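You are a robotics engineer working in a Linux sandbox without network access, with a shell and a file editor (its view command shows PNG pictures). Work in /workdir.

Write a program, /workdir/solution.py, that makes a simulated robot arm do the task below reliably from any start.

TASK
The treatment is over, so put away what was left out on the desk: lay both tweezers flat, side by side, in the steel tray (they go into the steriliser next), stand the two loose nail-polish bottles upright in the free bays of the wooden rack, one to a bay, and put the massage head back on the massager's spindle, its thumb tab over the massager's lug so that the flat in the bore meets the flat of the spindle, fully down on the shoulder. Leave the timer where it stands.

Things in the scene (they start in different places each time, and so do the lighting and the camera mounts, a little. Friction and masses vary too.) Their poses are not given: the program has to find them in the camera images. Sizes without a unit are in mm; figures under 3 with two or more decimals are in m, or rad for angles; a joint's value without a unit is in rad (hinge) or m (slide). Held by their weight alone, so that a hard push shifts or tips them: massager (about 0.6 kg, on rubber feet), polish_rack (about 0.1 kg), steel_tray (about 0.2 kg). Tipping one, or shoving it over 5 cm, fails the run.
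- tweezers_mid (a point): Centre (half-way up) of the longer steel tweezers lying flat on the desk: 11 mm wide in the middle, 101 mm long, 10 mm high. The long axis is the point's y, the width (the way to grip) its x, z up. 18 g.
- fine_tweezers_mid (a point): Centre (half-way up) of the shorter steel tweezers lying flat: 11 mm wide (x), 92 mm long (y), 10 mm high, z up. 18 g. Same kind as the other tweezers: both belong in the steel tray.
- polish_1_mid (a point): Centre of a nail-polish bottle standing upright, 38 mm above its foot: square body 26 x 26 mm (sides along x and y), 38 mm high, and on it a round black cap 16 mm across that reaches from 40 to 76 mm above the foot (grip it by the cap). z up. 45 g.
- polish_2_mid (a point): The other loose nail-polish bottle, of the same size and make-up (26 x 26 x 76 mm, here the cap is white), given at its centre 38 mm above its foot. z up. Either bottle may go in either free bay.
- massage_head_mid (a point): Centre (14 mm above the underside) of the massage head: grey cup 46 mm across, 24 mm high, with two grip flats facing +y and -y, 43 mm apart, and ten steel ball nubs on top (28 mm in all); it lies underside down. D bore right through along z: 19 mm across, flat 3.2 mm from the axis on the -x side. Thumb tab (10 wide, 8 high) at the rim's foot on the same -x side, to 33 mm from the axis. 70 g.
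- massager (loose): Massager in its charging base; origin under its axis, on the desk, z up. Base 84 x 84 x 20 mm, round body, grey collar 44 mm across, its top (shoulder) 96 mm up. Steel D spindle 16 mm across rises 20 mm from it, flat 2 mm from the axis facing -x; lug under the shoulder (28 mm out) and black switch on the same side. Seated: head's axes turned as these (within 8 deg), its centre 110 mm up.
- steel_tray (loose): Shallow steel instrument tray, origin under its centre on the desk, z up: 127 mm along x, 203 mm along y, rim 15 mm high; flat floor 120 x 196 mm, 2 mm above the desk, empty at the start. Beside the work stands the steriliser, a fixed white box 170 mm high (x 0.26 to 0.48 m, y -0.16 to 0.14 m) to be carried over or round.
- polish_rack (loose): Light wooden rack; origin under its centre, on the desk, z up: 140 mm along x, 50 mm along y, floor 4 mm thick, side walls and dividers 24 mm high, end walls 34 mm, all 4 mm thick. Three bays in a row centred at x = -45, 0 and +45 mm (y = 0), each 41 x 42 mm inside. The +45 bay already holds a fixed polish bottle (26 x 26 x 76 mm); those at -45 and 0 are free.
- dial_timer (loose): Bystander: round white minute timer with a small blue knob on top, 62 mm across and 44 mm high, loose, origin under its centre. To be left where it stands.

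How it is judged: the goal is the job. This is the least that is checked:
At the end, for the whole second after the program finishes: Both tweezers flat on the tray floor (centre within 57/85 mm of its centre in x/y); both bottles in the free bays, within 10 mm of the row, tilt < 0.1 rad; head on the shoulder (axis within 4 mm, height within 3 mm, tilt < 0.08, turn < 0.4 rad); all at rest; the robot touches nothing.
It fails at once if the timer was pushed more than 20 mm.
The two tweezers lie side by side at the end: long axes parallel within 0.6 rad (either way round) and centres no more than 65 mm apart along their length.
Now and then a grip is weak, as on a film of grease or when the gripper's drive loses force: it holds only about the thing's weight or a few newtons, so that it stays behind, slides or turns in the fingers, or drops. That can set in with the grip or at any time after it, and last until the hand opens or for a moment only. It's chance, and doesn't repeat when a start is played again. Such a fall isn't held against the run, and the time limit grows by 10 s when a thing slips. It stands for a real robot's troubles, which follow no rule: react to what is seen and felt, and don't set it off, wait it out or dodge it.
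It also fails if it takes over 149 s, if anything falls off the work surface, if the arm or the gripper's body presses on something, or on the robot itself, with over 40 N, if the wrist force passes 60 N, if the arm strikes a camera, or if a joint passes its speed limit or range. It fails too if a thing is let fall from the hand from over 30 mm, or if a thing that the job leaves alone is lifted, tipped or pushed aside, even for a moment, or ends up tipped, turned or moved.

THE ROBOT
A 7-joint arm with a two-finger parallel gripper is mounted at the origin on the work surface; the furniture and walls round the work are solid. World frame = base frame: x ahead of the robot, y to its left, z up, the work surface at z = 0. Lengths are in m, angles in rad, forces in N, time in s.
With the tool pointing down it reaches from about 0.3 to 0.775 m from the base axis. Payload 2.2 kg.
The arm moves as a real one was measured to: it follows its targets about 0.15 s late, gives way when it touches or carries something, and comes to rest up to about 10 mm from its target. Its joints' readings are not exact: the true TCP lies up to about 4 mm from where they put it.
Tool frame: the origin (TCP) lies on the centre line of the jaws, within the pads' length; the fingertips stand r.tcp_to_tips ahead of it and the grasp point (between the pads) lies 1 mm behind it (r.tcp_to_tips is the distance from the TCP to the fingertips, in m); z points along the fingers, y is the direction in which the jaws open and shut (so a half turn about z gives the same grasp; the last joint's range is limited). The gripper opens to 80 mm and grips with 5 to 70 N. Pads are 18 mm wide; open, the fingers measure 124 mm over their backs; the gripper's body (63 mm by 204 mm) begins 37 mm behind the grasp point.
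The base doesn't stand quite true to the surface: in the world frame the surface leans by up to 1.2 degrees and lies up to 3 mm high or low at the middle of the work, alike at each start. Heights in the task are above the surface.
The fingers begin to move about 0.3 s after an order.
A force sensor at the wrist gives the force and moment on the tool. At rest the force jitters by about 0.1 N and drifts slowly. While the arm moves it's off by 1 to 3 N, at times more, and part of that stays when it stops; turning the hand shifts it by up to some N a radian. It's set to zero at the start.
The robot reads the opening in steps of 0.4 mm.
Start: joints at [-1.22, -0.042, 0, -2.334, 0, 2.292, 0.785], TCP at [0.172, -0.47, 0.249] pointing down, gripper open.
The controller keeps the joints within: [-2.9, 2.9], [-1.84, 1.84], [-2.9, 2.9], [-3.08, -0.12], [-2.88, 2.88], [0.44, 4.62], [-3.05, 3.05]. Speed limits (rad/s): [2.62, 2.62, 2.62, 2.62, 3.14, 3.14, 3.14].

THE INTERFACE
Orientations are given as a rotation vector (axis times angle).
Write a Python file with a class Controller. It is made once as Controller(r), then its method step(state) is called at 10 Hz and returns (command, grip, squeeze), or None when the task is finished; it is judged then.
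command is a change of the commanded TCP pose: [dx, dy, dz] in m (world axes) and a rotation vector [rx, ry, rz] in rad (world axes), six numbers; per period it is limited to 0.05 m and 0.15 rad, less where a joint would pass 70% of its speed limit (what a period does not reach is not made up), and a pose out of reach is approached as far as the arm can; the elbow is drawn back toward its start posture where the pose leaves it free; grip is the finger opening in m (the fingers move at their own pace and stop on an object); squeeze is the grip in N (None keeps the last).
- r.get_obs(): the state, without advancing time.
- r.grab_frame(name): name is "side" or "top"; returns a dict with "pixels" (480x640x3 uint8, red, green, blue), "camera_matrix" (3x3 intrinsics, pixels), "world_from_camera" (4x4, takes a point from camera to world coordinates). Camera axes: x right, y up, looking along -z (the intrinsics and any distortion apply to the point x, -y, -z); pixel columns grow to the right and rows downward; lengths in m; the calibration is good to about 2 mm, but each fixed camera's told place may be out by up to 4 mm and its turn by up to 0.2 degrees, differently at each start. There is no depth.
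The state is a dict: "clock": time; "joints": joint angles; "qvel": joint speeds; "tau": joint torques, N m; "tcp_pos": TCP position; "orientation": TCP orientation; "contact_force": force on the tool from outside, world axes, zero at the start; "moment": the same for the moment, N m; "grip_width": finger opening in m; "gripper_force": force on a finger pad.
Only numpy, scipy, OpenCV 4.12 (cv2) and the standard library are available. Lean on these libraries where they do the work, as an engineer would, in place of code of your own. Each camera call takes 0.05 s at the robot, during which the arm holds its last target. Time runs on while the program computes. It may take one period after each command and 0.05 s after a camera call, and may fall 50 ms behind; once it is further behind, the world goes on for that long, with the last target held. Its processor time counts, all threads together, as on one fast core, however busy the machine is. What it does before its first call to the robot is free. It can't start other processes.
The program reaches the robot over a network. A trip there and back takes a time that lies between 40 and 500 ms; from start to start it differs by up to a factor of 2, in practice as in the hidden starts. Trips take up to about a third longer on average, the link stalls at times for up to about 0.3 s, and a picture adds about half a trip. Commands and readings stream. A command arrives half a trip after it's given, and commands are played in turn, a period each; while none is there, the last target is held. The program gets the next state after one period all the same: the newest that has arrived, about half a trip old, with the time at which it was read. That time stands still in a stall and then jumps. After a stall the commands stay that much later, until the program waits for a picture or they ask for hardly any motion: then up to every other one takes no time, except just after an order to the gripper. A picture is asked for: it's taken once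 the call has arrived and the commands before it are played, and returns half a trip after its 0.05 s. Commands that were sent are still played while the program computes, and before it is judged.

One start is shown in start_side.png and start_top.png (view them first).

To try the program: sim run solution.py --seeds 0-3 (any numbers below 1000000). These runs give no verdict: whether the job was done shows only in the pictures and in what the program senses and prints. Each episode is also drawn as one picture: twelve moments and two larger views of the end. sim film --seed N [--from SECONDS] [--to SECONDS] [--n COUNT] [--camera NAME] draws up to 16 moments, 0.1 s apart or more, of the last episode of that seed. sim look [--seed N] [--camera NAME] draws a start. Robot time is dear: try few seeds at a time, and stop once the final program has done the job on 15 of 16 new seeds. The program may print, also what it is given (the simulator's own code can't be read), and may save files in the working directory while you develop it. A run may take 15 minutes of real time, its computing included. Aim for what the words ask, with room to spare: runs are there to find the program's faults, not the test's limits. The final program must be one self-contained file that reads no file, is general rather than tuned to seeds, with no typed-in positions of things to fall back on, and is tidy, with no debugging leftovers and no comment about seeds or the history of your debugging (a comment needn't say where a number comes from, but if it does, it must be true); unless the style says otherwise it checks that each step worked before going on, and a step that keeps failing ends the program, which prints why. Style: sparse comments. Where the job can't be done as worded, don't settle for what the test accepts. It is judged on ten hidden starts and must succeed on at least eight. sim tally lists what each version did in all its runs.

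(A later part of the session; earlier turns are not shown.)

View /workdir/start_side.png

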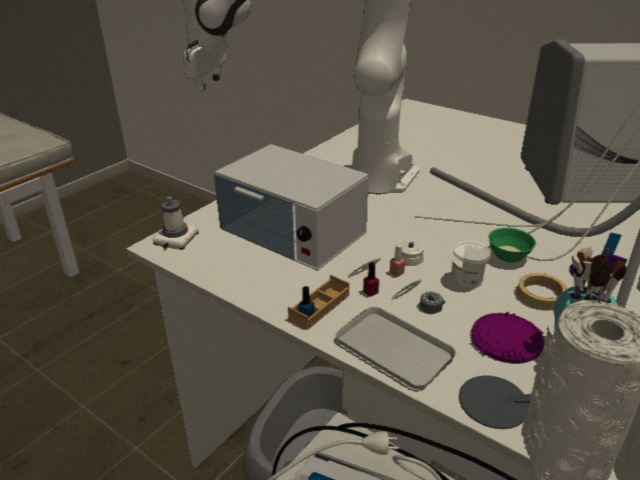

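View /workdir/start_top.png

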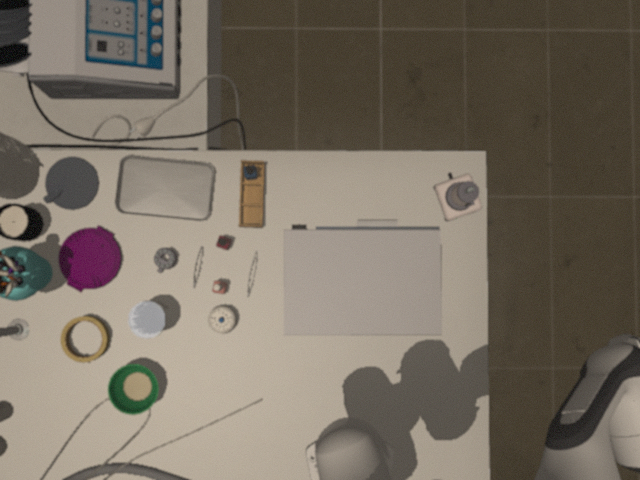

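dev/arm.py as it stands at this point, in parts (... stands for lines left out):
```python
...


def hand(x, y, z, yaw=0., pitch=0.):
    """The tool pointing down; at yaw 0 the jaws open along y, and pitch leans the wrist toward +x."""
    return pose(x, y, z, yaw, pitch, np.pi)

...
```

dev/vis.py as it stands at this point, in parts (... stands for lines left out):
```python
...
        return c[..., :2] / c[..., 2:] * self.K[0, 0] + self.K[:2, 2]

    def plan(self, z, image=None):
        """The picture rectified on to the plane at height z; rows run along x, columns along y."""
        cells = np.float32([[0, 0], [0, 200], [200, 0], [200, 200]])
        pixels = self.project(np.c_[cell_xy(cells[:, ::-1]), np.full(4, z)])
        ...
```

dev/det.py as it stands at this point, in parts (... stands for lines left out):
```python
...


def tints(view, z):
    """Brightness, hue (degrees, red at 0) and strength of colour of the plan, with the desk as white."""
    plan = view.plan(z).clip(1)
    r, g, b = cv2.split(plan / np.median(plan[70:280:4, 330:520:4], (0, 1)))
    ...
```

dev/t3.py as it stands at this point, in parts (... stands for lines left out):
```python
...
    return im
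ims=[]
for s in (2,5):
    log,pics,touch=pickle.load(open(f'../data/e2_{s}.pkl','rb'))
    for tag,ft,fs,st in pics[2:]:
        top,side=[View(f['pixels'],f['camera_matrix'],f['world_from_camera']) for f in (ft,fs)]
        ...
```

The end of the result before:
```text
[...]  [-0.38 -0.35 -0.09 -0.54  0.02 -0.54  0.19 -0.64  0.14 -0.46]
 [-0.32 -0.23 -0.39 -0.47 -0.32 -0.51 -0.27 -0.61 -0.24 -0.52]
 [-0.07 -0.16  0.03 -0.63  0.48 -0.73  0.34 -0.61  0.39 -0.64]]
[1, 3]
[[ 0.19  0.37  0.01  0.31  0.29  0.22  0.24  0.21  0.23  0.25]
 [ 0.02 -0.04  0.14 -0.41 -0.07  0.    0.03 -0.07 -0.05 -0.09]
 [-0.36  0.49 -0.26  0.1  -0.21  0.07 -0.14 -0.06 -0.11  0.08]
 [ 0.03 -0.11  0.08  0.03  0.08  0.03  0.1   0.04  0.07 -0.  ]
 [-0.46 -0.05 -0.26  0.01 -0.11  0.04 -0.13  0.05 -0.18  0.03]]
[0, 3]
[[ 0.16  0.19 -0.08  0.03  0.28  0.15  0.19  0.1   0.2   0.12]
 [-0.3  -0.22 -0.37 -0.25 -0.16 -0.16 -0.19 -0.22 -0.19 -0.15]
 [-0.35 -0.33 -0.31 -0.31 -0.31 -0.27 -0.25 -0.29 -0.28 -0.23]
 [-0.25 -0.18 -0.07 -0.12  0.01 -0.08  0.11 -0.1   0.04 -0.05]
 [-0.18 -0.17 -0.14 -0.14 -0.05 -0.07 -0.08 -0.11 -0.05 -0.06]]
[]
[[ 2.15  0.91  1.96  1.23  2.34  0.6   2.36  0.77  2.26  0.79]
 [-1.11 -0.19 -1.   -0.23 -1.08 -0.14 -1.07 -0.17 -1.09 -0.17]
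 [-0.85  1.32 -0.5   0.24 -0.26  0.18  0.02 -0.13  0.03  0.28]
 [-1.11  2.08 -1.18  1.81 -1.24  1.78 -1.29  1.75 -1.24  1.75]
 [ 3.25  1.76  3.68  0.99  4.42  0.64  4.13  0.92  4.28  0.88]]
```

```bash
cd /workdir; cat > dev/p1.py <<'E'
"""Clears a treatment desk: tweezers to the tray, polish bottles to the rack, the head on to the massager.

Poses are 4x4 matrices in the desk's frame, whose z = 0 is the desk top.
"""
from collections import deque
from dataclasses import dataclass
from itertools import product

import cv2
import numpy as np
from scipy.ndimage import gaussian_filter1d, map_coordinates
from scipy.optimize import least_squares
from scipy.spatial.transform import Rotation as Rot

cv2.setNumThreads(1)
MM = 1e-3


class Failure(Exception):
    """The job can't go on."""


class Setback(Exception):
    """A step went wrong and may be tried again after a fresh look."""


# ---------------------------------------------------------------- geometry

def pose(x=0., y=0., z=0., yaw=0., pitch=0., roll=0.):
    T = np.eye(4)
    T[:3, :3] = Rot.from_euler('ZYX', [yaw, pitch, roll]).as_matrix()
    T[:3, 3] = x, y, z
    return T


def hand(x=0., y=0., z=0., yaw=0., pitch=0.):
    """The tool pointing down; at yaw 0 the jaws open along y, and pitch leans the wrist toward +x."""
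    return pose(x, y, z, yaw, pitch, np.pi)


def shifted(T, v):
    """T moved by v[:3] and turned about its own origin by the rotation vector v[3:]."""
    U = T.copy()
    U[:3, 3] += v[:3]
    if len(v) > 3:
        U[:3, :3] = cv2.Rodrigues(np.array(v[3:], float))[0] @ T[:3, :3]
    return U


def raised(T, height):
    return shifted(T, [0, 0, height])


def difference(A, B):
    return np.r_[A[:3, 3] - B[:3, 3], Rot.from_matrix(A[:3, :3] @ B[:3, :3].T).as_rotvec()]


def apply(T, points):
    return np.asarray(points) @ T[:3, :3].T + T[:3, 3]


def yaw_of(T):
    return np.arctan2(T[1, 0], T[0, 0])


def tilt_of(T):
    return np.arccos(np.clip(T[2, 2], -1, 1))


def apart(A, B):
    return np.linalg.norm(A[:2, 3] - B[:2, 3])


def wrap(angle, period=2 * np.pi):
    return (angle + period / 2) % period - period / 2


inv = np.linalg.inv
# The desk top in the base frame, as measured by touching it.
DESK = pose(z=1.6 * MM, pitch=.0033, roll=-.0077)


# ---------------------------------------------------------------- what things look like (mm)

def rect(w, h, x=0, y=0, round_by=0):
    signs = np.array([[1, 1], [-1, 1], [-1, -1], [1, -1]])
    if not round_by:
        return signs * [w / 2, h / 2] + [x, y]
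    arcs = [s * [w / 2 - round_by, h / 2 - round_by] + round_by * np.array([np.cos(a), np.sin(a)])
            for k, s in enumerate(signs) for a in np.linspace(k, k + 1, 4) * np.pi / 2]
    return np.array(arcs) + [x, y]


def disc(r, x=0, y=0, n=20, flat=None):
    a = np.linspace(-1, 1, n) * np.arccos(-flat / r) if flat else np.linspace(-1, 1, n, endpoint=False) * np.pi
    return r * np.c_[np.cos(a), np.sin(a)] + [x, y]


class Shape:
    """Convex prisms (outline, z0, z1, material, layer[, top outline]), painted by layer and then by distance."""

    def __init__(self, *prisms, shadow=False):
        faces, owner = [], []
        for k, (low, z0, z1, material, layer, *high) in enumerate(prisms):
            a = np.c_[low, np.full(len(low), z0)] * MM
            b = np.c_[high[0] if high else low, np.full(len(low), z1)] * MM
            sides = [*np.stack([a, np.roll(a, -1, 0), np.roll(b, -1, 0), b], 1), a[::-1]] if z1 > z0 else []
            faces += sides + [b]
            owner += [(k, material, layer)] * (len(sides) + 1)
        part, self.material, self.layer = np.array(owner).T
        self.shadow = shadow
        self.points = np.vstack(faces)
        self.ends = np.cumsum([0] + [len(f) for f in faces])
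        self.centres = np.array([f.mean(0) for f in faces])
        self.part_centres = np.array([self.centres[part == k].mean(0) for k in part])
        normals = np.array([np.cross(f - f[0], np.roll(f, -1, 0) - f[0]).sum(0) for f in faces])
        self.normals = normals / np.linalg.norm(normals, axis=1, keepdims=True)


def bottle_prisms(x=0, z=0, material=0, layer=0, hidden=0):
    return [(rect(25, 25, x, 0, 3), z + hidden, z + 37, material, layer),
            (disc(7.7, x, n=12), z + 38, z + 75, material + 1, layer + 1, disc(6.5, x, n=12))]


def head_prisms():
    rim = np.clip(disc(23), [-23, -21.5], [23, 21.5])
    bore = np.clip(disc(9.5), [-3.2, -10], 10)
    return [(disc(9.5, flat=3.2, n=8), 0, 0, 1, 0), (rect(11, 10, -27.5), 0, 8, 0, 1),
            *[(np.array([bore[i - 1], rim[i - 1], rim[i], bore[i]]), 0, 24, 0, 1) for i in range(20)],
            *[(disc(2.5, y, x, n=8), 27, 27, 2, 2) for x, y in disc(16.2, n=10)]]


def tweezers_prisms():
    s = np.linspace(-1, 1, 7)
    blade = np.c_[1 + 3.8 * (1 - s ** 2), 48 * s]
    thick = np.array([.5, 0])
    return [(np.array([a + thick, b + thick, b - thick, a - thick]), 2, 8, 0, 0)
            for side in (blade, blade * [-1, 1]) for a, b in zip(side, side[1:])]


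BOTTLE = Shape(*bottle_prisms(), shadow=True)
RACKED_BOTTLE = Shape(*bottle_prisms(hidden=20))
HEAD = Shape(*head_prisms(), shadow=True)
TWEEZERS = Shape(*tweezers_prisms(), shadow=True)
RACK = Shape((rect(140, 50), 0, 4, 0, 0),
             *[(rect(4, 50, x), 0, 34, 1, 1) for x in (-68, 68)],
             *[(rect(4, 42, x), 4, 24, 1, 1) for x in (-22.5, 22.5)],
             *[(rect(22, 4, x, y), 0, 24, 1, 1) for x in range(-55, 56, 22) for y in (-23, 23)],
             *bottle_prisms(45, 4, 2, 1))
MASSAGER = Shape((rect(14, 7, 48), 6, 13, 0, 0),
                 (rect(84, 84, round_by=8), 3, 15, 1, 1),
                 (rect(84, 84, round_by=8), 15, 20, 1, 2, rect(76, 76, round_by=6)),
                 (disc(30), 20, 32, 2, 3),
                 (disc(25), 32, 86, 3, 4, disc(21.5)),
                 (rect(8, 8, -24), 88, 95, 2, 5),
                 (disc(22), 86, 96, 2, 6),
                 (disc(8, flat=2, n=10), 96, 116, 4, 7), shadow=True)
TRAY = Shape((rect(127, 203, round_by=20), 0, 15, 0, 0), (rect(114, 190, round_by=15), 5, 5, 1, 1))
TIMER = Shape((disc(31), 0, 33, 0, 0), (disc(6, n=8), 33, 44, 1, 1))
STERILISER = Shape((rect(235, 300, 377, -10), 0, 170, 0, 0))
PADS = Shape(*[(rect(18, 8, 0, y), -10.2, 6.8, 0, 0) for y in (-34, 34)])
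PADS_OPENING = .06
WRIST_CAP = np.array([1.8, 0, -281.9]) * MM


# ---------------------------------------------------------------- vision

CELL, ORIGIN, GRID = 1.5 * MM, np.array([.2, -.36]), (330, 630)
CELLS = ORIGIN + np.stack(np.indices(GRID), -1) * CELL
ON_DESK = ((CELLS > [.23, -.31]) & (CELLS < [.66, .54])).all(-1)


def cell_xy(cell):
    return ORIGIN + np.asarray(cell) * CELL


def near(xy, radius):
    return ((CELLS - xy) ** 2).sum(-1) < radius ** 2


def project(K, camera, points):
    c = (np.asarray(points) - camera[:3, 3]) @ camera[:3, :3] * [1, -1, -1]
    return c[..., :2] / c[..., 2:] * K[0, 0] + K[:2, 2]


class View:
    """One camera's picture, with the means to compare shapes against it."""
    FINE = 4

    def __init__(self, frames, correction=np.eye(4), sun=None):
        self.image = np.mean([f['pixels'] for f in frames], 0, dtype=np.float32)
        self.K, self.T = frames[0]['camera_matrix'], inv(DESK) @ frames[0]['world_from_camera'] @ correction
        self.sun = sun

    def project(self, points):
        return project(self.K, self.T, points)

    def plan(self, z, image=None):
        """The picture rectified on to the plane at height z; rows run along x, columns along y."""
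        cells = np.float32([[0, 0], [0, 200], [200, 0], [200, 200]])
        pixels = self.project(np.c_[cell_xy(cells[:, ::-1]), np.full(4, z)])
        return cv2.warpPerspective(self.image if image is None else image,
                                   cv2.getPerspectiveTransform(cells, np.float32(pixels)), GRID[::-1],
                                   flags=cv2.INTER_LINEAR | cv2.WARP_INVERSE_MAP, borderMode=cv2.BORDER_REPLICATE)

    def tints(self, z):
        """Brightness, hue (degrees, red at 0) and strength of colour of the plan, with the desk as white."""
        plan = self.plan(z).clip(1)
        r, g, b = cv2.split(plan / np.median(plan[70:280:4, 330:520:4], (0, 1)))
        light = (r + g + b) / 3
        return light, np.degrees(np.arctan2(g - b, r - g)), np.hypot(r - g, g - b) / (light + .3)

    def outline(self, shape, T):
        return cv2.convexHull(np.int32(self.project(apply(T, shape.points)) + .5))

    def ridges(self, width):
        """Thin dark lines."""
        light = cv2.GaussianBlur(np.log(self.image.mean(2) + 8), (0, 0), .5)
        return cv2.morphologyEx(light, cv2.MORPH_BLACKHAT, cv2.getStructuringElement(cv2.MORPH_ELLIPSE, (width, width)))

    def window(self, shape, T, margin=6):
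        uv = self.project(apply(T, shape.points))
        lo = np.clip(np.floor(uv.min(0)) - margin, 0, [636, 476]).astype(int)
        return lo, np.clip(np.ceil(uv.max(0)) + margin + 1, lo + 4, [640, 480]).astype(int)

    def render(self, shape, T, window):
        """Per pixel and material (the last is shadow): its cover, and that cover times the surface normal."""
        lo, hi = window
        w, h = hi - lo
        ids = np.zeros((h * self.FINE, w * self.FINE), np.int32)
        count, materials = len(shape.material), shape.material.max() + 1

        def paint(points, faces, label=None):
            uv = np.int32(((self.project(points) - lo + .5) * self.FINE - .5) * 16 + .5)
            for f in faces.tolist():
                cv2.fillConvexPoly(ids, uv[shape.ends[f]:shape.ends[f + 1]], label or f + 1, shift=4)

        points, normals = apply(T, shape.points), shape.normals @ T[:3, :3].T
        if shape.shadow and self.sun is not None and self.sun.any():
            ray = np.r_[self.sun, -1]
            paint(points + (points[:, 2:] - points[:, 2].min()) * ray, np.flatnonzero(normals @ ray < 0), count + 1)
        eye = apply(inv(T), self.T[:3, 3])
        facing = np.flatnonzero(((eye - shape.centres) * shape.normals).sum(1) > 0)
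        depth = np.linalg.norm(eye - shape.part_centres[facing], axis=1)
        paint(points, facing[np.lexsort((-depth, shape.layer[facing]))])
        table = np.zeros((materials + 1, count + 2, 4), np.float32)
        table[shape.material, np.arange(1, count + 1)] = np.c_[np.ones(count), normals]
        table[materials, count + 1, 0] = 1
        layers = [cv2.resize(t.take(ids, axis=0), (w, h), interpolation=cv2.INTER_AREA) for t in table]
        return cv2.GaussianBlur(np.dstack(layers), (5, 5), .7).reshape(w * h, -1)

    def compare(self, shape, T, window, plain=False):
        """Colours the rendering to suit the picture; returns errors, their weights and the painter.

        The background is spread in from round the shape, or is one colour all over the window if plain.
        """
        lo, hi = window
        image = np.sqrt(self.image[lo[1]:hi[1], lo[0]:hi[0]] + 10)
        basis = self.render(shape, T, window)
        inside = (basis[:, ::4].sum(1) > .03).reshape(image.shape[:2])
        if plain:
            used, back = slice(None), np.median(image[[0, -1]], (0, 1))
        else:
            def spread(a):
                return cv2.GaussianBlur(a, (0, 0), 1.8).reshape(inside.size, -1) + 1e-3 * a.mean((0, 1))
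            outside = np.float32(~inside)[..., None]
            used = cv2.dilate(np.uint8(inside), np.ones((3, 3))).ravel() > 0
            back = (spread(image * outside) / (spread(outside) + 1e-9))[used]
        A = np.float64(basis[used])
        target = image.reshape(-1, 3)[used] - (1 - A[:, ::4].sum(1, keepdims=True)) * back
        ridge = np.diag(np.tile([1e-4, .05, .05, .05], A.shape[1] // 4))
        weight = np.ones((len(A), 1))
        for _ in range(2):
            colours = np.linalg.solve((A * weight).T @ A + ridge, (A * weight).T @ target)
            error = target - A @ colours
            weight = 1 / (1 + (error ** 2).sum(1, keepdims=True) / 1.5)
        return error, weight, lambda b: b[used] @ colours + (1 - b[used, ::4].sum(1, keepdims=True)) * back


def fit(views, shape, T, axes=(0, 1, 5), rounds=6):
    """Gauss-Newton fit of a shape's pose to the views; axes picks among shifts x, y, z and turns x, y, z."""
    size = np.abs(shape.points[:, :2]).max()
    steps = np.diag([1, 1, 1, 1 / max(size, .04), 1 / max(size, .04), 1 / size])[list(axes)] * .8 * MM
    for _ in range(rounds):
        rows, errors = [], []
        for view in views:
            window = view.window(shape, T)
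            error, weight, paint = view.compare(shape, T, window)
            slopes = [paint(view.render(shape, shifted(T, s), window))
                      - paint(view.render(shape, shifted(T, -s), window)) for s in steps]
            rows.append(np.stack([(d * weight ** .5).ravel() / 2 for d in slopes], 1))
            errors.append((error * weight ** .5).ravel())
        J, e = np.vstack(rows), np.concatenate(errors)
        delta = np.clip(1.3 * np.linalg.solve(J.T @ J + 1e-2 * np.eye(len(axes)), J.T @ e), -3, 3)
        T = shifted(T, delta @ steps)
        if np.abs(delta).max() < .15:
            break
    return T


def misfits(views, guesses):
    """How badly each (shape, pose) explains the part of the pictures that any of them covers."""
    total = np.zeros(len(guesses))
    for view in views:
        corners = np.array([view.window(shape, T, 4) for shape, T in guesses])
        window = corners[:, 0].min(0), corners[:, 1].max(0)
        total += [-np.log(view.compare(shape, T, window, plain=True)[1]).sum() for shape, T in guesses]
    return total


def best_fit(views, shape, guesses, keep=1, **options):
    order = np.argsort(misfits(views, [(shape, T) for T in guesses]))
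    fitted = [fit(views, shape, guesses[k], **options) for k in order[:keep]]
    return fitted[np.argmin(misfits(views, [(shape, T) for T in fitted])) if keep > 1 else 0]


def stamp(draw, half, yaw=0., coarse=1):
    """A template on the plan's grid; draw(x, y) takes the thing's own coordinates in mm."""
    n = int(half * MM / CELL / coarse) * 2 + 1
    i = (np.arange(n * coarse) - (n * coarse - 1) / 2) * CELL / MM
    X, Y = np.meshgrid(i, i, indexing='ij')
    c, s = np.cos(yaw), np.sin(yaw)
    fine = cv2.GaussianBlur(np.float32(draw(c * X + s * Y, c * Y - s * X)), (0, 0), .8)
    return cv2.resize(fine, (n, n), interpolation=cv2.INTER_AREA)


def draw_tray(x, y):
    u, v = abs(x) - 44, abs(y) - 82
    rim = abs(np.hypot(u.clip(0), v.clip(0)) + np.maximum(u, v).clip(None, 0) - 17) < 3.5
    return rim - rim.mean()


def draw_tweezers(x, y):
    inside = (abs(y) < 48) & (abs(x) < 2.5 + 4.5 * (1 - (y / 48) ** 2))
    beside = (abs(y) < 48) & (abs(x) < 15) & ~inside
    beyond = (abs(abs(y) - 60) < 7) & (abs(x) < 5)
    return 4 * (inside / inside.sum() - beside / beside.sum() - .6 * beyond / beyond.sum())


def draw_nubs(x, y):
    return -np.cos(10 * np.arctan2(y, x)) * (abs(np.hypot(x, y) - 16.2) < 3)


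YAWS = np.arange(-14, 14) * np.pi / 28
TRAY_STAMPS = [stamp(draw_tray, 124, yaw, 2) for yaw in YAWS]
TWEEZERS_STAMPS = [stamp(draw_tweezers, 68, yaw, 2) for yaw in YAWS]
NUB_STAMPS = [stamp(draw_nubs, 22, yaw) for yaw in (0, np.pi / 20)]


def peaks(score, count, gap):
    score, found = np.float32(score), []
    for _ in range(count):
        cell = np.unravel_index(np.argmax(score), score.shape)
        found.append((cell, score[cell]))
        score = cv2.circle(score.copy(), (int(cell[1]), int(cell[0])), gap, float(score.min()), -1)
    return found


def sweep(lines, stamps, where, count, z=0.):
    """The best places and turns for a line drawing, as (pose, score)."""
    lines = cv2.resize(lines, None, fx=.5, fy=.5, interpolation=cv2.INTER_AREA)
    scores = np.array([cv2.filter2D(lines, -1, s) for s in stamps]) * where[::2, ::2]
    return [(pose(*cell_xy(2 * np.array(cell) + .5), z, YAWS[scores[:, cell[0], cell[1]].argmax()]), score)
            for cell, score in peaks(scores.max(0), count, 8)]


def blobs(mask, close, least, most):
    """Cells of the connected patches with an area (mm2) in the given range, largest first."""
    mask = cv2.morphologyEx(np.uint8(mask), cv2.MORPH_CLOSE, np.ones((close, close))) * ON_DESK
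    _, labels, stats, _ = cv2.connectedComponentsWithStats(mask)
    area = stats[:, cv2.CC_STAT_AREA] * (CELL / MM) ** 2
    return [np.argwhere(labels == k) for k in np.argsort(-area) if k and least < area[k] < most]


def dark_discs(top, z, radius, count, where):
    template = stamp(lambda x, y: np.hypot(x, y) > radius, radius + 8)
    light = cv2.copyMakeBorder(np.log(top.tints(z)[0] + .1), *[len(template) // 2] * 4, cv2.BORDER_REPLICATE)
    score = cv2.matchTemplate(light, template, cv2.TM_CCOEFF_NORMED)
    return [(cell_xy(cell), s) for cell, s in peaks(score * (ON_DESK & where), count, 12)]


def red_spots(top, z):
    _, hue, vivid = top.tints(z)
    return [cell_xy(cv2.minAreaRect(np.float32(cells))[0])
            for cells in blobs((vivid > .13) & (hue > -70) & (hue < 28), 3, 150, 1800)
            if -22 < np.median(hue[tuple(cells.T)]) < 25]


def find_bottle(views, xy, z=0.):
    return best_fit(views, BOTTLE, [pose(*xy, z, yaw) for yaw in (-.52, 0, .52)])


def find_rack(top):
    _, hue, vivid = top.tints(.015)
    for cells in blobs((vivid > .14) & (hue > 25) & (hue < 110), 5, 4000, 13000):
        centre, sides, angle = cv2.minAreaRect(np.float32(cells))
        if max(sides) > 2 * min(sides):
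            yaw = np.radians(angle + 90 * (sides[1] > sides[0]))
            return best_fit([top], RACK, [pose(*cell_xy(centre), 0, yaw + k * np.pi) for k in (0, 1)])
    raise Failure('the rack is not to be seen')


def find_massager(top, where):
    """A dark disc with the black plug of the charging base beside it, which also tells its turn."""
    specks = cv2.GaussianBlur(top.plan(.01, top.ridges(7)), (0, 0), 1.5)
    angles = np.arange(90) * np.pi / 45
    found = []
    for xy, score in dark_discs(top, .04, 30, 3, where):
        ring = map_coordinates(specks, ((xy + .049 * np.c_[np.cos(angles), np.sin(angles)] - ORIGIN) / CELL).T, order=1)
        found.append((score + min(ring.max() - 2 * ring.mean(), .4), *xy, 0, angles[ring.argmax()]))
    return fit([top], MASSAGER, pose(*max(found)[1:]), rounds=8)


def find_head(views, xy, z=0.):
    """The ring of nubs gives the turn to within a tenth; the tab and the bore settle which tenth."""
    light = np.log(views[0].plan(z + .027).mean(2) + 8)
    detail = cv2.GaussianBlur(light, (0, 0), 1) - cv2.GaussianBlur(light, (0, 0), 2.5)
    wave = cv2.filter2D(detail, -1, NUB_STAMPS[0]) + 1j * cv2.filter2D(detail, -1, NUB_STAMPS[1])
    (cell, _), = peaks(abs(wave) * near(xy, .01), 1, 1)
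    centred = fit(views, HEAD, pose(*xy, z), axes=(0, 1), rounds=3)
    guesses = [pose(*cell_xy(cell), z, (np.angle(wave[cell]) + 2 * np.pi * k) / 10) for k in range(10)]
    guesses += [centred @ pose(yaw=k * np.pi / 10) for k in range(20)]
    return best_fit(views, HEAD, guesses, keep=2, rounds=5)


def find_tray(top):
    (T, _), = sweep(top.plan(.008, top.ridges(7)).clip(0, .25), TRAY_STAMPS, ON_DESK, 1)
    return fit([top], TRAY, T, rounds=8)


def find_timer(top):
    _, hue, vivid = top.tints(.04)
    knobs = blobs((vivid > .12) & (hue < -100), 1, 30, 250)
    if not knobs:
        raise Failure('the timer is not to be seen')
    return [pose(*cell_xy(cells.mean(0))) for cells in knobs]


def find_sun(top, bottles):
    """Where a point's shadow falls per unit of its height, judged from the bottles' shadows."""
    light = top.tints(0)[0][::2, ::2]
    suns = np.float32(list(product(np.arange(-20, 21) * .06, repeat=2)))
    score = np.zeros(len(suns))
    for T in bottles:
        body = cv2.fillConvexPoly(np.zeros(top.image.shape[:2], np.float32), top.outline(BOTTLE, T), 1)
        where = (near(T[:2, 3], .07) & (top.plan(0, cv2.dilate(body, np.ones((3, 3)))) < .3))[::2, ::2]
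        offset = np.float32(CELLS[::2, ::2][where] - T[:2, 3])
        along, length = suns @ offset.T, (suns ** 2).sum(1)[:, None] + 1e-6
        shaded = False
        for height, radius in (.038, .0145), (.074, .008):
            h = np.clip(along / length, 0, height)
            shaded = shaded | ((offset ** 2).sum(1) - 2 * h * along + h * h * length < radius ** 2)
        score += shaded @ (np.clip(np.median(light[where]) - light[where], 0, .3) - .14)
    return suns[score.argmax()] * (score.max() > .3)


def find_pads(side, tool):
    """The pixel at which the TCP is seen, going by the black finger pads."""
    lo, hi = side.window(PADS, tool)
    cover = side.render(PADS, tool, (lo, hi))[:, 0].reshape((hi - lo)[::-1])
    dark = -np.log(side.image[lo[1] - 8:hi[1] + 8, lo[0] - 8:hi[0] + 8].mean(2) + 5)
    du, dv = np.array(cv2.minMaxLoc(cv2.matchTemplate(dark, cover, cv2.TM_CCORR))[3]) - 8
    scale = np.linalg.norm(tool[:3, 3] - side.T[:3, 3]) / side.K[0, 0]
    return side.project(fit([side], PADS, shifted(tool, side.T[:3, :2] @ [du, -dv] * scale), axes=(1, 2))[:3, 3])


def find_wrist_cap(top, centre):
    """The pixel at which the dark round cap on the wrist is seen, going by its edge."""
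    uv, radius = top.project(centre), .0315 * top.K[0, 0] / np.linalg.norm(centre - top.T[:3, 3])
    rays, light = disc(1, n=72), np.log(top.image.mean(2) + 8)
    for reach in 8, 4, 2:
        r = radius + np.arange(-reach, reach, .1)
        profile = map_coordinates(light, (uv + r[:, None, None] * rays).T[::-1], order=1)
        edge = r[gaussian_filter1d(profile, 7, order=1, mode='nearest').argmax(1)]
        circle = least_squares(lambda p: rays @ p[:2] + p[2] - edge, [0, 0, radius], loss='cauchy', f_scale=.4).x
        uv, radius = uv + circle[:2], circle[2]
    return uv


def camera_corrections(views, marks, pairs):
    """Small changes of both cameras' poses, given (camera, point, pixel, spread) marks on the arm and
    (point, top pixel, side pixel) for points of known height that both cameras see."""
    def corrections(x):
        return [shifted(np.eye(4), v * ([.002] * 3 + [.0018] * 3)) for v in x[:12].reshape(2, 6)]

    def residuals(x):
        cameras = [(view.K, view.T @ C) for view, C in zip(views, corrections(x))]
        rows = [x[:12]] + [(project(*cameras[k], point) - pixel) / spread for k, point, pixel, spread in marks]
        for (point, *pixels), shift in zip(pairs, x[12:].reshape(-1, 2)):
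            rows += [(project(*c, point + np.r_[shift, 0] * MM) - p) / .3 for c, p in zip(cameras, pixels)]
        return np.concatenate(rows)

    return corrections(least_squares(residuals, np.zeros(12 + 2 * len(pairs)), loss='soft_l1', ftol=1e-4).x)


E
cat > dev/p2.py <<'E'
# ---------------------------------------------------------------- the arm

LINKS = [(0, .333, 0), (0, 0, -1), (0, .316, 1), (.0825, 0, 1), (-.0825, .384, -1), (0, 0, 1), (.088, 0, 1)]
WRIST_TO_FLANGE, WRIST_TO_TCP = .107, .2112
JOINT_STIFFNESS, TOOL_STIFFNESS = np.diag([40., 30, 50, 25, 35, 25, 10]), np.diag([750., 750, 750, 15, 15, 15])
JOINT_DAMPING, TOOL_DAMPING = np.diag([4., 6, 5, 5, 3, 2, 1]), np.diag([37., 37, 37, 2, 2, 2])
FRICTION = np.array([.5, 1.2, .5, 1., .5, .85, .4])
LEVER = np.array([1, 1, 1, .1, .1, .1])
TOOL_TURN = pose(yaw=-np.pi / 4)


def kinematics(q, reach=WRIST_TO_TCP):
    """Tool pose and Jacobian."""
    T, frames = inv(DESK), []
    for (a, d, bend), angle in zip(LINKS, q):
        c, s, k = np.cos(angle), np.sin(angle), 1 - abs(bend)
        T = T @ [[c, -s, 0, a], [s * k, c * k, -bend, -bend * d], [s * bend, c * bend, k, k * d], [0, 0, 0, 1]]
        frames.append(T)
    T = shifted(T, reach * T[:3, 2]) @ TOOL_TURN
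    axes, origins = np.array(frames)[:, :3, 2], np.array(frames)[:, :3, 3]
    return T, np.vstack([np.cross(axes, T[:3, 3] - origins).T, axes.T])


def trajectory(start, goals, speed=.45, accel=1., overlap=.4):
    """Poses a period apart, through the goals in minimum-jerk legs that overlap at the corners."""
    legs, begin, last = [], 0., None
    for a, b in zip([start, *goals], goals):
        v = difference(b, a)
        length = np.linalg.norm(v[:3])
        duration = max(.2, 1.875 * length / speed, np.sqrt(5.8 * length / accel), 1.4 * np.linalg.norm(v[3:]))
        if last:
            begin += last - overlap * min(duration, last)
        legs.append((v, begin, duration))
        last = duration
    path = []
    for t in np.arange(.1, begin + last + .1, .1):
        T = start
        for v, first, duration in legs:
            u = min(max((t - first) / duration, 0), 1)
            T = shifted(T, v * u ** 3 * (10 - 15 * u + 6 * u * u))
        path.append(T)
    return path


class Arm:
    """Follows a reference pose, cancelling the joints' friction and trimming away the error that is left.

    Its motions are generators that yield one reference pose a period.
    """

    def __init__(self, state):
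        self.clock = None
        self.read(state)
        self.ref = self.sent = self.pose
        self.slack, self.trim, self.trimming = np.zeros(7), np.zeros(6), np.ones(6)
        self.past = deque([(self.ref, self.trim)] * 9, 9)
        self.wrenches = deque([self.wrench] * 6, 6)
        self.opening, self.squeeze = PADS_OPENING, 30.

    def read(self, state):
        self.fresh, self.clock = state['clock'] != self.clock, state['clock']
        self.q, self.width, self.pad_force = np.array(state['joints']), state['grip_width'], state['gripper_force']
        self.pose, self.jacobian = kinematics(self.q)
        self.wrench = np.r_[state['contact_force'], state['moment']]

    def command(self, ref):
        q = self.q + np.linalg.pinv(self.jacobian) @ difference(ref, self.pose)
        J, flange = kinematics(q)[1], kinematics(q, WRIST_TO_FLANGE)[1]
        rates = np.linalg.pinv(J) @ difference(ref, self.ref) * 10
        self.slack = np.clip(self.slack + rates / .02, -1, 1)
        torque = FRICTION * self.slack + (flange.T @ TOOL_DAMPING @ flange + JOINT_DAMPING) @ rates
        lead = J @ (np.linalg.solve(flange.T @ TOOL_STIFFNESS @ flange + JOINT_STIFFNESS, torque) - .07 * rates)

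        # The lag varies, so the error is taken to the nearest point of the recent path.
        recent = np.array([difference(T, self.pose) for T, _ in list(self.past)[1:7]])
        path = np.linspace(recent[:-1], recent[1:], 12).reshape(-1, 6)
        self.error = path[np.argmin(np.linalg.norm(path * LEVER, axis=1))]
        if np.linalg.norm((recent[0] - recent[-1]) * LEVER) > .035:
            self.trim = self.trim * .85
        elif self.fresh:
            pending, limit = self.trim - self.past[-5][1], np.repeat([.012, .04], 3)
            self.trim = np.clip(self.trim + self.trimming * np.repeat([.3, .15], 3) * (self.error - pending), -limit, limit)

        self.ref = ref
        self.past.append((ref, self.trim))
        self.wrenches.append(self.wrench)
        target = shifted(ref, lead + self.trim)
        step, self.sent = difference(target, self.sent), target
        return (step.reshape(2, 3) @ DESK[:3, :3].T).ravel(), self.opening, self.squeeze

    def wait(self, seconds):
        for _ in range(round(seconds * 10)):
            yield self.ref

    def move(self, *goals, **options):
        self.trimming = np.ones(6)
        yield from trajectory(self.ref, goals, **options)

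    def lower(self, height, beyond=0., fast=.04, slow=.014, force=3.):
        """Goes straight down to a height, or on for a little way beyond; returns whether something was felt."""
        self.trimming = np.array([1, 1, 0, 1, 1, 1])
        forces, speed, late = deque([w[2] for w in self.wrenches], 10), 0., 0
        end = height - beyond - (.004 if beyond else 0)
        while late < 8 and self.pose[2, 3] > height - beyond + .7 * MM:
            above = self.ref[2, 3] - height
            speed = min(speed + .015, np.clip(3 * (above - 2 * MM), slow, fast))
            late += self.ref[2, 3] <= end + 1e-6
            yield raised(self.ref, -np.clip(self.ref[2, 3] - end, 0, speed / 10))
            forces.append(self.wrench[2])
            zero = np.median(list(forces)[:-3])
            if forces[-1] - zero > force and forces[-2] - zero > force / 2:
                self.trimming = np.zeros(6)
                return True
        return False

    def ease(self):
        """Takes the load off after a touch."""
        self.trimming = np.zeros(6)
        slack = self.slack
        yield raised(self.ref, max(self.pose[2, 3] - self.ref[2, 3] - .001, 0))
        self.slack = slack / 2

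    def grip(self, opening):
        """Works the fingers and waits until they have stopped."""
        self.trimming, self.opening, start, widths = np.zeros(6), opening, self.width, deque(maxlen=2)
        for _ in range(25):
            yield self.ref
            if self.fresh:
                widths.append(self.width)
                stopped = len(widths) == 2 and abs(widths[1] - widths[0]) < .5 * MM and abs(self.width - start) > 2 * MM
                if stopped or abs(self.width - opening) < 1.5 * MM:
                    return


# ---------------------------------------------------------------- clearance

def box_points(x, y, z, step=11):
    """Points on the surface of a box given by its (low, high) bounds in mm."""
    grid = np.array(list(product(*[np.linspace(a, b, int((b - a) / step) + 2) for a, b in (x, y, z)])))
    return grid[((grid == grid.min(0)) | (grid == grid.max(0))).any(1)] * MM


def tube_points(radius, heights):
    return np.vstack([np.c_[disc(radius, n=16), np.full(16, z)] for z in heights]) * MM


BODY = np.vstack([box_points((-31.5, 31.5), (-102, 102), (-38, -38))[::1],
                  box_points((-31.5, 31.5), (-102, 102), (-104, -38), 16),
                  box_points((-35, 35), (45, 95), (-150, -104), 25), tube_points(45, [-104, -125, -150, -180, -210])])
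FINGER = np.array([[x, y, z] for z, back in ((8, 13), (-10, 14), (-25, 20), (-38, 22))
                   for x in (-9.5, 0, 9.5) for y in (0, back)]) * MM
FOREARM = np.array([[-88 + x, y, z] for x, z in disc(50, n=12) for y in (-55, -20, 20, 60, 100, 135)]) * MM

# Solids as (x, y, half length, half width, corner radius, top) in mm, in the thing's own frame.
SOLIDS = {
    'steriliser': [(370, -10, 110, 150, 0, 170), (490, -10, 12, 135, 0, 150)],
    'rack': [(0, 0, 70, 25, 0, 24), (-68, 0, 2, 25, 0, 34), (68, 0, 2, 25, 0, 34), (45, 0, 15, 15, 0, 43), (45, 0, 8, 8, 8, 80)],
    'massager': [(0, 0, 42, 42, 6, 20), (0, 0, 30, 30, 30, 32), (0, 0, 26, 26, 26, 96), (0, 0, 8, 8, 8, 116)],
    'tray': [(x, 0, 3, 101, 0, 15) for x in (-61, 61)] + [(0, y, 63, 3, 0, 15) for y in (-99, 99)],
    'timer': [(0, 0, 31, 31, 31, 35), (0, 0, 7, 7, 7, 44)],
    'bottle': [(0, 0, 13, 13, 2, 39), (0, 0, 8, 8, 8, 76)],
    'head': [(0, 0, 23, 23, 23, 28), (-28, 0, 5, 5, 0, 8)],
    'tweezers': [(0, 0, 5.5, 50, 5, 10)],
}
LOADS = {'bottle': box_points((-13, 13), (-13, 13), (0, 38), 26), 'head': tube_points(28, [0, 28]),
         'tweezers': box_points((-5, 5), (-50, 50), (0, 10), 20)}


class Obstacles:
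    def __init__(self, things):
        rows = [(*apply(T, [x * MM, y * MM, top * MM]), yaw_of(T), a * MM, b * MM, r * MM)
                for kind, T in things for x, y, a, b, r, top in SOLIDS[kind]]
        self.rows = np.float32(rows).T

    def distance(self, points):
        x, y, top, yaw, a, b, r = self.rows[:, self.rows[2] > points[:, 2].min() - .03]
        px, py, pz = np.float32(points).T[..., None]
        c, s = np.cos(yaw), np.sin(yaw)
        u, v = abs(c * (px - x) + s * (py - y)) - a + r, abs(c * (py - y) - s * (px - x)) - b + r
        beside, above = np.hypot(u.clip(0), v.clip(0)) + np.maximum(u, v).clip(None, 0) - r, pz - top
        return np.min(np.hypot(beside.clip(0), above.clip(0)) + np.maximum(beside, above).clip(None, 0), initial=.03)

    def clearance(self, tool, opening, load=np.zeros((0, 3))):
        """The least distance (30 mm at most) from the hand, wrist and load to an obstacle."""
        finger = FINGER + [0, opening / 2, 0]
        wrist = tool[:3, 3] - WRIST_TO_TCP * tool[:3, 2]
        forearm = apply(pose(*wrist, np.arctan2(wrist[1], wrist[0])), FOREARM)
        body = np.vstack([apply(tool, BODY), forearm])
        low = apply(tool, np.vstack([finger, finger * [1, -1, 1], load]))
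        return min(self.distance(body[body[:, 2] < .2]) if body[:, 2].min() < .2 else .03, self.distance(low), body[:, 2].min())

    def route(self, start, goal, opening, load=np.zeros((0, 3))):
        """Up, over and down, no higher than it takes to keep clear."""
        ends = [(T, self.clearance(T, opening, load) - 2 * MM) for T in (start, goal)]
        lowest = max(min(start[2, 3], goal[2, 3]), .07)
        for height in np.arange(lowest, .36, .02):
            corners = [raised(T, height - T[2, 3]) for T in (start, goal) if T[2, 3] < height - 2 * MM]
            path = trajectory(start, corners + [goal])
            if all(self.clearance(T, opening, load) >= min(.02, *[c + .4 * apart(T, end) for end, c in ends])
                   for T in path[1::2]):
                break
        return path


E
cat > dev/p3.py <<'E'
# ---------------------------------------------------------------- the job

LOOKOUT = hand(.43, 0, .22, .75)
ROOM = 8 * MM
BAYS = [pose(0, 0, 4 * MM), pose(-45 * MM, 0, 4 * MM)]
TRAY_PLACES = [pose(x * MM, 0, 2 * MM) for x in (19, -19)]
SEAT = pose(-.2 * MM, 0, 96 * MM)
SHAPES = {'bottle': BOTTLE, 'head': HEAD, 'tweezers': TWEEZERS, 'rack': RACK, 'massager': MASSAGER,
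          'timer': TIMER, 'steriliser': STERILISER}


@dataclass(eq=False)
class Thing:
    kind: str
    pose: np.ndarray
    place: int = None
    tries: int = 0


@dataclass
class Plan:
    thing: Thing
    grasp: np.ndarray
    opening: float
    width: float
    place: int = None
    target: np.ndarray = None
    cost: float = 0.
    room: float = 0.


def reachable(tool):
    wrist = tool[:3, 3] - WRIST_TO_TCP * tool[:3, 2]
    turn = wrap(np.arctan2(-tool[0, 1], tool[1, 1]) + np.pi - np.arctan2(wrist[1], wrist[0]) - .4)
    return .3 < np.hypot(*wrist[:2]) < .75 and abs(turn) < 2.1


def turn_between(A, B):
    return np.linalg.norm(difference(A, B)[3:])


class Controller:
    def __init__(self, r):
        self.r = r
        self.arm = Arm(r.get_obs())
        self.corrections, self.sun, self.holding = [np.eye(4)] * 2, None, None
        self.job = self.work()

    def step(self, state):
        self.arm.read(state)
        try:
            if self.holding and self.arm.width < self.holding - 5 * MM:
                self.holding = None
                return self.arm.command(self.job.throw(Setback('it slipped out of the fingers')))
            return self.arm.command(next(self.job))
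        except StopIteration:
            self.say('everything is put away')
        except Failure as reason:
            self.say(f'stopped: {reason}')
        return None

    def say(self, text):
        print(f'{self.arm.clock:5.1f} s  {text}')

    # ---- seeing

    def look(self, count=1):
        return [View([self.r.grab_frame(name) for _ in range(count)], correction, self.sun)
                for name, correction in zip(('top', 'side'), self.corrections)]

    def survey(self):
        """Finds everything, and sets both cameras right against the arm and each other."""
        views = self.look(2)
        yield from self.arm.move(LOOKOUT)
        yield from self.arm.wait(.4)
        shots = self.look()
        self.arm.read(self.r.get_obs())
        self.recognise(views, shots, self.arm.q)

    def recognise(self, views, shots, q):
        top, side = views
        tool, cap = kinematics(q)[0], apply(kinematics([*q[:6], 0])[0], WRIST_CAP)
        marks = [(0, cap, find_wrist_cap(shots[0], cap), .2), (1, tool[:3, 3], find_pads(shots[1], tool), [.15, .45])]
        self.correct(views, camera_corrections(views, marks, []))

        rack = find_rack(top)
        bottles = [find_bottle([top], xy) for xy in red_spots(top, .03)[:2]]
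        if len(bottles) < 2:
            raise Failure('two loose bottles are not to be seen')
        self.sun = top.sun = side.sun = find_sun(top, bottles)
        free = ~(near(rack[:2, 3], .08) | near(bottles[0][:2, 3], .03) | near(bottles[1][:2, 3], .03))
        massager = find_massager(top, free)
        (xy, _), = dark_discs(top, .02, 23, 1, free & ~near(massager[:2, 3], .06))
        head = find_head(views, xy)

        pairs = []
        for shape, T, z in (RACK, rack, .02), (MASSAGER, massager, .07), (HEAD, head, .018), *[(BOTTLE, b, .03) for b in bottles]:
            seen = fit([top], shape, T, (0, 1), 2), fit([side], shape, T, (1, 2))
            pairs.append((apply(T, [0, 0, z]), *[v.project(apply(S, [0, 0, z])) for v, S in zip(views, seen)]))
        for view, correction in zip(views, self.corrections):
            view.T = view.T @ inv(correction)
        self.correct(views, camera_corrections(views, marks, pairs))

        self.rack = Thing('rack', fit(views, RACK, rack, rounds=3))
        self.massager = Thing('massager', fit(views, MASSAGER, massager, rounds=4))
        self.tray = Thing('tray', find_tray(top))
        knobs = [T for T in find_timer(top) if apart(T, rack) > .08]
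        self.fixtures = [Thing('steriliser', np.eye(4)), self.rack, self.massager, self.tray] + [Thing('timer', T) for T in knobs]
        self.loose = [Thing('head', fit(views, HEAD, head, rounds=4))]
        self.loose += [Thing('bottle', fit(views, BOTTLE, T, rounds=4)) for T in bottles]
        tweezers = self.find_tweezers(views, 2)
        if len(tweezers) < 2:
            raise Failure('two tweezers are not to be seen')
        self.loose += [Thing('tweezers', T) for T in tweezers]

    def correct(self, views, corrections):
        self.corrections = corrections
        for view, correction in zip(views, corrections):
            view.T = view.T @ correction

    def find_tweezers(self, views, count, lost=None):
        lines = 0
        for view, share in zip(views, (.65, .35)):
            ridges = view.ridges(9)
            for thing in self.fixtures + self.loose:
                if thing.kind == 'tray':
                    rim = view.project(apply(thing.pose, np.c_[rect(124, 200, round_by=19), np.full(16, 8)] * MM))
                    cv2.polylines(ridges, [np.int32(rim + .5)], True, 0, 7)
                elif thing is not lost:
                    hull = view.outline(SHAPES[thing.kind], thing.pose)
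                    cv2.polylines(cv2.fillConvexPoly(ridges, hull, 0), [hull], True, 0, 4)
            lines = lines + share * view.plan(.005, ridges).clip(0, .15)
        found = sweep(lines, TWEEZERS_STAMPS, ON_DESK & (CELLS[..., 0] < .625), count + 2)
        self.debug = [(T[:2, 3].round(3), round(float(s), 3)) for T, s in found]
        return [fit(views, TWEEZERS, raised(T, self.floor_at(T[:2, 3]))) for T, score in found[:count] if score > .03]

    def floor_at(self, xy):
        for thing, half, height in (self.tray, (.06, .098), 2 * MM), (self.rack, (.066, .021), 4 * MM):
            if (abs(apply(inv(thing.pose), [*xy, 0])[:2]) < half).all():
                return height
        return 0.

    def places(self, kind):
        base, places = {'bottle': (self.rack, BAYS), 'head': (self.massager, [SEAT]), 'tweezers': (self.tray, TRAY_PLACES)}[kind]
        return [base.pose @ place for place in places]

    def inspect(self, thing):
        """Finds a thing that has been handled, and notes whether it is where it belongs."""
        views = self.look()
        thing.place = None
        getattr(self, 'inspect_' + thing.kind)(views, thing)

    def inspect_bottle(self, views, thing):
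        others = [t.pose for t in self.loose if t.kind == 'bottle' and t is not thing]
        spots = [xy for xy in red_spots(views[0], .035) if all(apart(pose(*xy), T) > .02 for T in others)]
        if not spots:
            raise Failure('a bottle is lost from sight')
        xy = min(spots, key=lambda xy: apart(pose(*xy), thing.pose))
        for k, bay in enumerate(self.places('bottle')):
            if apart(pose(*xy), bay) < .02:
                T = fit(views, RACKED_BOTTLE, pose(*xy, bay[2, 3], yaw_of(bay)), (0, 1, 5), 3)
                thing.pose, thing.place = T, k
                self.say(f'  in bay {(inv(bay) @ T)[:3, 3].round(4)} {yaw_of(inv(bay) @ T):.2f} tilt {tilt_of(fit(views, RACKED_BOTTLE, T, (0, 1, 3, 4), 4)):.3f}')
                return
        thing.pose = find_bottle(views, xy, self.floor_at(xy))

    def inspect_head(self, views, thing):
        seat, = self.places('head')
        T = fit(views, HEAD, seat, (0, 1, 2, 5))
        self.say(f'  head {difference(T, seat).round(4)}')
        thing.pose, thing.place = T, 0

    def inspect_tweezers(self, views, thing):
        found = self.find_tweezers(views, 1, thing)
        if not found:
            raise Failure('the tweezers are lost from sight')
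        thing.pose = found[0]
        for k, place in enumerate(self.places('tweezers')):
            off = inv(place) @ thing.pose
            if abs(off[0, 3]) < .01 and abs(off[1, 3]) < .02 and abs(wrap(yaw_of(off), np.pi)) < .2:
                thing.place = k
                self.say(f'  in tray {off[:3, 3].round(4)} {yaw_of(off):.2f} {self.debug}')

    # ---- planning

    def obstacles(self, without=None):
        return Obstacles([(t.kind, t.pose) for t in self.fixtures + self.loose if t is not without])

    def grasps(self, thing):
        """Ways to hold a thing: (tool pose in the thing's frame, opening, width, cost)."""
        if thing.kind == 'bottle':
            return [(hand(0, 0, .057, yaw), .04, .016, 0) for yaw in np.arange(24) * np.pi / 12]
        if thing.kind == 'head':
            flats = [(hand(0, 0, z, yaw, pitch), .066, .043, 2 * abs(pitch) + 100 * (z - .015))
                     for z, yaw, pitch in product((.015, .019), (0, np.pi), (0, -.2, .2, -.4, .4))]
            return flats + [(hand(0, 0, .018, half + yaw), .068, .046, 2.5)
                            for half in (0, np.pi) for yaw in (-1, -.8, -.62, .62, .8, 1)]
        return [(hand(shift, 0, .0095, yaw), .032 + 2 * abs(shift), .011, 60 * abs(shift))
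                for yaw in (-np.pi / 2, np.pi / 2) for shift in (0, -.008, .008, -.016, .016)]

    def plan(self, thing):
        """The cheapest way to move a thing to a free place with room to spare, or else the roomiest."""
        taken = [t.place for t in self.loose if t.kind == thing.kind]
        place, goal = next((k, T) for k, T in enumerate(self.places(thing.kind)) if k not in taken)
        turns = {'bottle': 4, 'tweezers': 2, 'head': 1}[thing.kind]
        plans = []
        for (grasp, opening, width, cost), k in product(self.grasps(thing), range(turns)):
            target = goal @ pose(yaw=2 * np.pi * k / turns)
            pick, put = thing.pose @ grasp, target @ grasp
            if reachable(pick) and reachable(put):
                cost += .5 * turn_between(LOOKOUT, pick) + turn_between(pick, put) + .5 * turn_between(put, LOOKOUT)
                plans.append(Plan(thing, pick, opening, width, place, target, cost))
        obstacles, best = self.obstacles(thing), None
        for plan in sorted(plans, key=lambda p: p.cost):
            put = plan.target @ inv(thing.pose) @ plan.grasp
            plan.room = min(obstacles.clearance(plan.grasp, plan.opening), obstacles.clearance(put, plan.width + .012) + 2 * MM)
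            if plan.room >= ROOM + 4 * MM:
                return plan
            if best is None or plan.room > best.room + 1 * MM:
                best = plan
        return best

    def plan_push(self, thing):
        """Tweezers by a wall leave no room for the hand across them, so the fingers' sides slide them out first."""
        obstacles, best, centre = self.obstacles(thing), (-1, None, None), thing.pose[:3, 3]
        across = yaw_of(thing.pose)
        for heading in {round(h, 2) for k in (0, np.pi) for h in (across + k, np.round((across + k) / (np.pi / 2)) * np.pi / 2)}:
            for travel in .04, .052:
                end = pose(*centre, heading) @ pose(travel)
                room = max(obstacles.clearance(end @ grasp, opening) for grasp, opening, _, _ in self.grasps(thing)[:3])
                if room < ROOM + 4 * MM or obstacles.distance(apply(end, LOADS['tweezers'])) < 5 * MM:
                    continue
                for shift, lean in product((0, -.008, .008, -.016, .016, -.024, .024), (.1, .2)):
                    opening = max(.024, 2 * abs(shift) + .004)
                    back = .021 + (opening / 2 + .01) * abs(np.sin(heading - across))
                    half = np.pi * (not reachable(hand(*centre, heading)))
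                    poses = [pose(*centre, heading) @ hand(x, shift, z, half, pitch * (-1 if half else 1))
                             for x, z, pitch in ((-back, .012 + .009 * lean, lean), (.018 - back, .012, 0), (travel - .0145, .012, 0))]
                    room = min(obstacles.clearance(T, opening) for T in poses) - .05 * abs(shift) - .005 * lean
                    if room > best[0]:
                        best = room, poses, opening
                break
        return best

    # ---- moving

    def travel(self, goal, without=None, load=np.zeros((0, 3))):
        self.arm.trimming = np.ones(6)
        opening = max(self.arm.opening, self.holding or 0)
        yield from self.obstacles(without).route(self.arm.ref, goal, opening, load)

    def push(self, thing, poses, opening):
        arm = self.arm
        arm.opening = opening
        yield from self.travel(raised(poses[0], .025))
        if (yield from arm.lower(poses[0][2, 3])) and arm.pose[2, 3] > poses[0][2, 3] + 3 * MM:
            raise Setback('the fingers came down on something')
        yield from arm.move(*poses[1:], speed=.06, overlap=.6)
        yield from arm.wait(.2)
        thing.pose = shifted(thing.pose, (poses[-1] - poses[0])[:3, 3] * [1, 1, 0])
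        yield from arm.move(raised(arm.ref, .04))

    def pick(self, plan):
        """Takes hold of a thing; returns its pose in the hand."""
        arm, thing = self.arm, plan.thing
        arm.opening = plan.opening
        top = apply(thing.pose, SHAPES[thing.kind].points)[:, 2].max()
        yield from self.travel(raised(plan.grasp, top + .024 - plan.grasp[2, 3]))
        if (yield from arm.lower(plan.grasp[2, 3])) and arm.pose[2, 3] > plan.grasp[2, 3] + 3 * MM:
            raise Setback('the fingers came down on something')
        yield from arm.grip(0.)
        self.say(f'  gripped {arm.width:.4f} {arm.pad_force:.1f} {difference(arm.pose, plan.grasp).round(4)}')
        if abs(arm.width - plan.width) > 4 * MM:
            raise Setback(f'the fingers closed to {arm.width / MM:.0f} mm')
        self.holding = arm.width
        held = inv(arm.pose) @ thing.pose
        held[1, 3] = 0
        return held

    def carry(self, plan, held):
        arm, thing = self.arm, plan.thing
        put = plan.target @ inv(held)
        above = {'bottle': .04, 'head': .038, 'tweezers': .024}[thing.kind]
        yield from self.travel(raised(put, above), thing, apply(held, LOADS[thing.kind]))
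        if thing.kind == 'head':
            yield from self.seat(put)
        elif not (yield from arm.lower(put[2, 3], beyond=.008)):
            self.say('  no touch')
        self.say(f'  put {difference(arm.pose, put).round(4)}')
        thing.pose = arm.pose @ held
        yield from arm.ease()
        self.holding = None
        yield from arm.grip(arm.width + .012)
        yield from arm.move(raised(arm.ref, .035))

    def seat(self, put):
        arm = self.arm
        touched = yield from arm.lower(put[2, 3] + .014, fast=.014)
        self.say(f'  entry {touched} {difference(arm.pose, put).round(4)}')
        if not touched:
            yield from arm.lower(put[2, 3], beyond=.005, fast=.025, force=5)
        if arm.pose[2, 3] > put[2, 3] + 3 * MM:
            yield from arm.wait(1)
            self.look()
            raise Failure('missed')

    def next_step(self):
        """The first thing that can be handled with room to spare, or else the roomiest step."""
        options = []
        for thing in self.loose:
            if thing.place is None:
                plan = self.plan(thing)
                if plan and plan.room >= ROOM:
                    return thing, self.put_away(plan)
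                if plan:
                    options.append((plan.room, thing, self.put_away(plan)))
        for _, thing, _ in list(options):
            if thing.kind == 'tweezers':
                room, *push = self.plan_push(thing)
                self.say(f'  push room {room:.4f}')
                options.append((room, thing, self.push(thing, *push)))
        room, thing, step = max(options, key=lambda option: option[0], default=(-1, None, None))
        if room < 1 * MM:
            raise Failure('there is no room for the hand at what is left')
        return thing, step

    def put_away(self, plan):
        self.say(f'{plan.thing.kind} room {plan.room:.4f} cost {plan.cost:.2f} yaw {yaw_of(plan.grasp):.2f}')
        held = yield from self.pick(plan)
        yield from self.carry(plan, held)

    def work(self):
        yield from self.survey()
        while any(thing.place is None for thing in self.loose):
            thing, step = self.next_step()
            thing.tries += 1
            if thing.tries > 5:
                raise Failure(f'the {thing.kind} would not be put away')
            try:
                yield from step
            except Setback as reason:
                self.say(f'{thing.kind}: {reason}')
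                self.holding = None
                yield from self.arm.grip(self.arm.width + .02)
                yield from self.arm.move(raised(self.arm.ref, .035))
            yield from self.travel(LOOKOUT)
            self.inspect(thing)
E
cat > dev/dbg.py <<'E'


import pickle as _pk, time as _tm, traceback as _tb
_Base = Controller
class _R:
    def __init__(s, r): s.r = r; s.frames = []
    def get_obs(s): return s.r.get_obs()
    def grab_frame(s, n):
        f = s.r.grab_frame(n); s.frames.append((n, f, s.r.get_obs())); return f
class Controller(_Base):
    def __init__(s, r):
        s.log = []; s.texts = []; super().__init__(_R(r))
    def say(s, t): super().say(t); s.texts.append((s.arm.clock, t))
    def step(s, st):
        try: c = super().step(st)
        except Exception: print(_tb.format_exc()); c = None
        a = s.arm
        s.log.append((st, a.ref, a.pose, a.sent, getattr(a, 'error', np.zeros(6)), a.trim, a.opening))
        if c is None:
            _pk.dump((s.log, s.r.frames, s.texts), open('/workdir/data/run_%d.pkl' % (_tm.time() * 1000), 'wb'))
        return c
E
cat > dev/build.sh <<'E'
#!/bin/bash
cd /workdir/dev; cat p1.py p2.py p3.py > sol.py; cat sol.py dbg.py > soldbg.py
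E
chmod +x dev/build.sh; dev/build.sh; cd dev; cat > t5.py <<'E'
from sol import *
import pickle,time
np.set_printoptions(precision=3,suppress=True,linewidth=200)
class Rr:
    def __init__(s,o): s.o=o
    def get_obs(s): return s.o
for s in (2,3,5,6,9):
    log,pics,touch=pickle.load(open(f'../data/e2_{s}.pkl','rb'))
    c=Controller(Rr(pics[3][3]));t=time.time()
    views=[View([p[k] for p in pics[:2]]) for k in (1,2)]
    c.recognise(views,[View([pics[3][k]]) for k in (1,2)],pics[3][3]['joints'])
    print(s,time.time()-t,c.debug)
    for th in c.fixtures[1:]+c.loose: print('   ',th.kind,th.pose[:3,3],round(yaw_of(th.pose),3))
    print('timer',fit(views,TIMER,c.fixtures[-1].pose,(0,1,2))[:3,3])
    for i in range(7):
        if all(t.place is not None for t in c.loose): break
        t=time.time();th,st=c.next_step();t=time.time()-t;loc=st.gi_frame.f_locals
        if 'plan' in loc:
            p=loc['plan'];t2=time.time();path=c.obstacles(th).route(p.grasp,raised(p.target@inv(th.pose)@p.grasp,.04),p.width,apply(inv(p.grasp)@th.pose,LOADS[th.kind]))
            print(th.kind,round(p.room,4),round(p.cost,2),round(yaw_of(p.grasp),2),round(np.pi-tilt_of(p.grasp),2),p.width,p.opening,round(t,2),'route',len(path),round(max(T[2,3] for T in path),3),round(time.time()-t2,2));th.pose,th.place=p.target,p.place
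        else:
            P=loc['poses'];print('push',[T[:3,3] for T in P],loc['opening'],round(t,2));th.pose=pose(th.pose[0,3],P[-1][1,3]+.0145,0,np.pi/2)
E
OMP_NUM_THREADS=1 python3 t5.py
```

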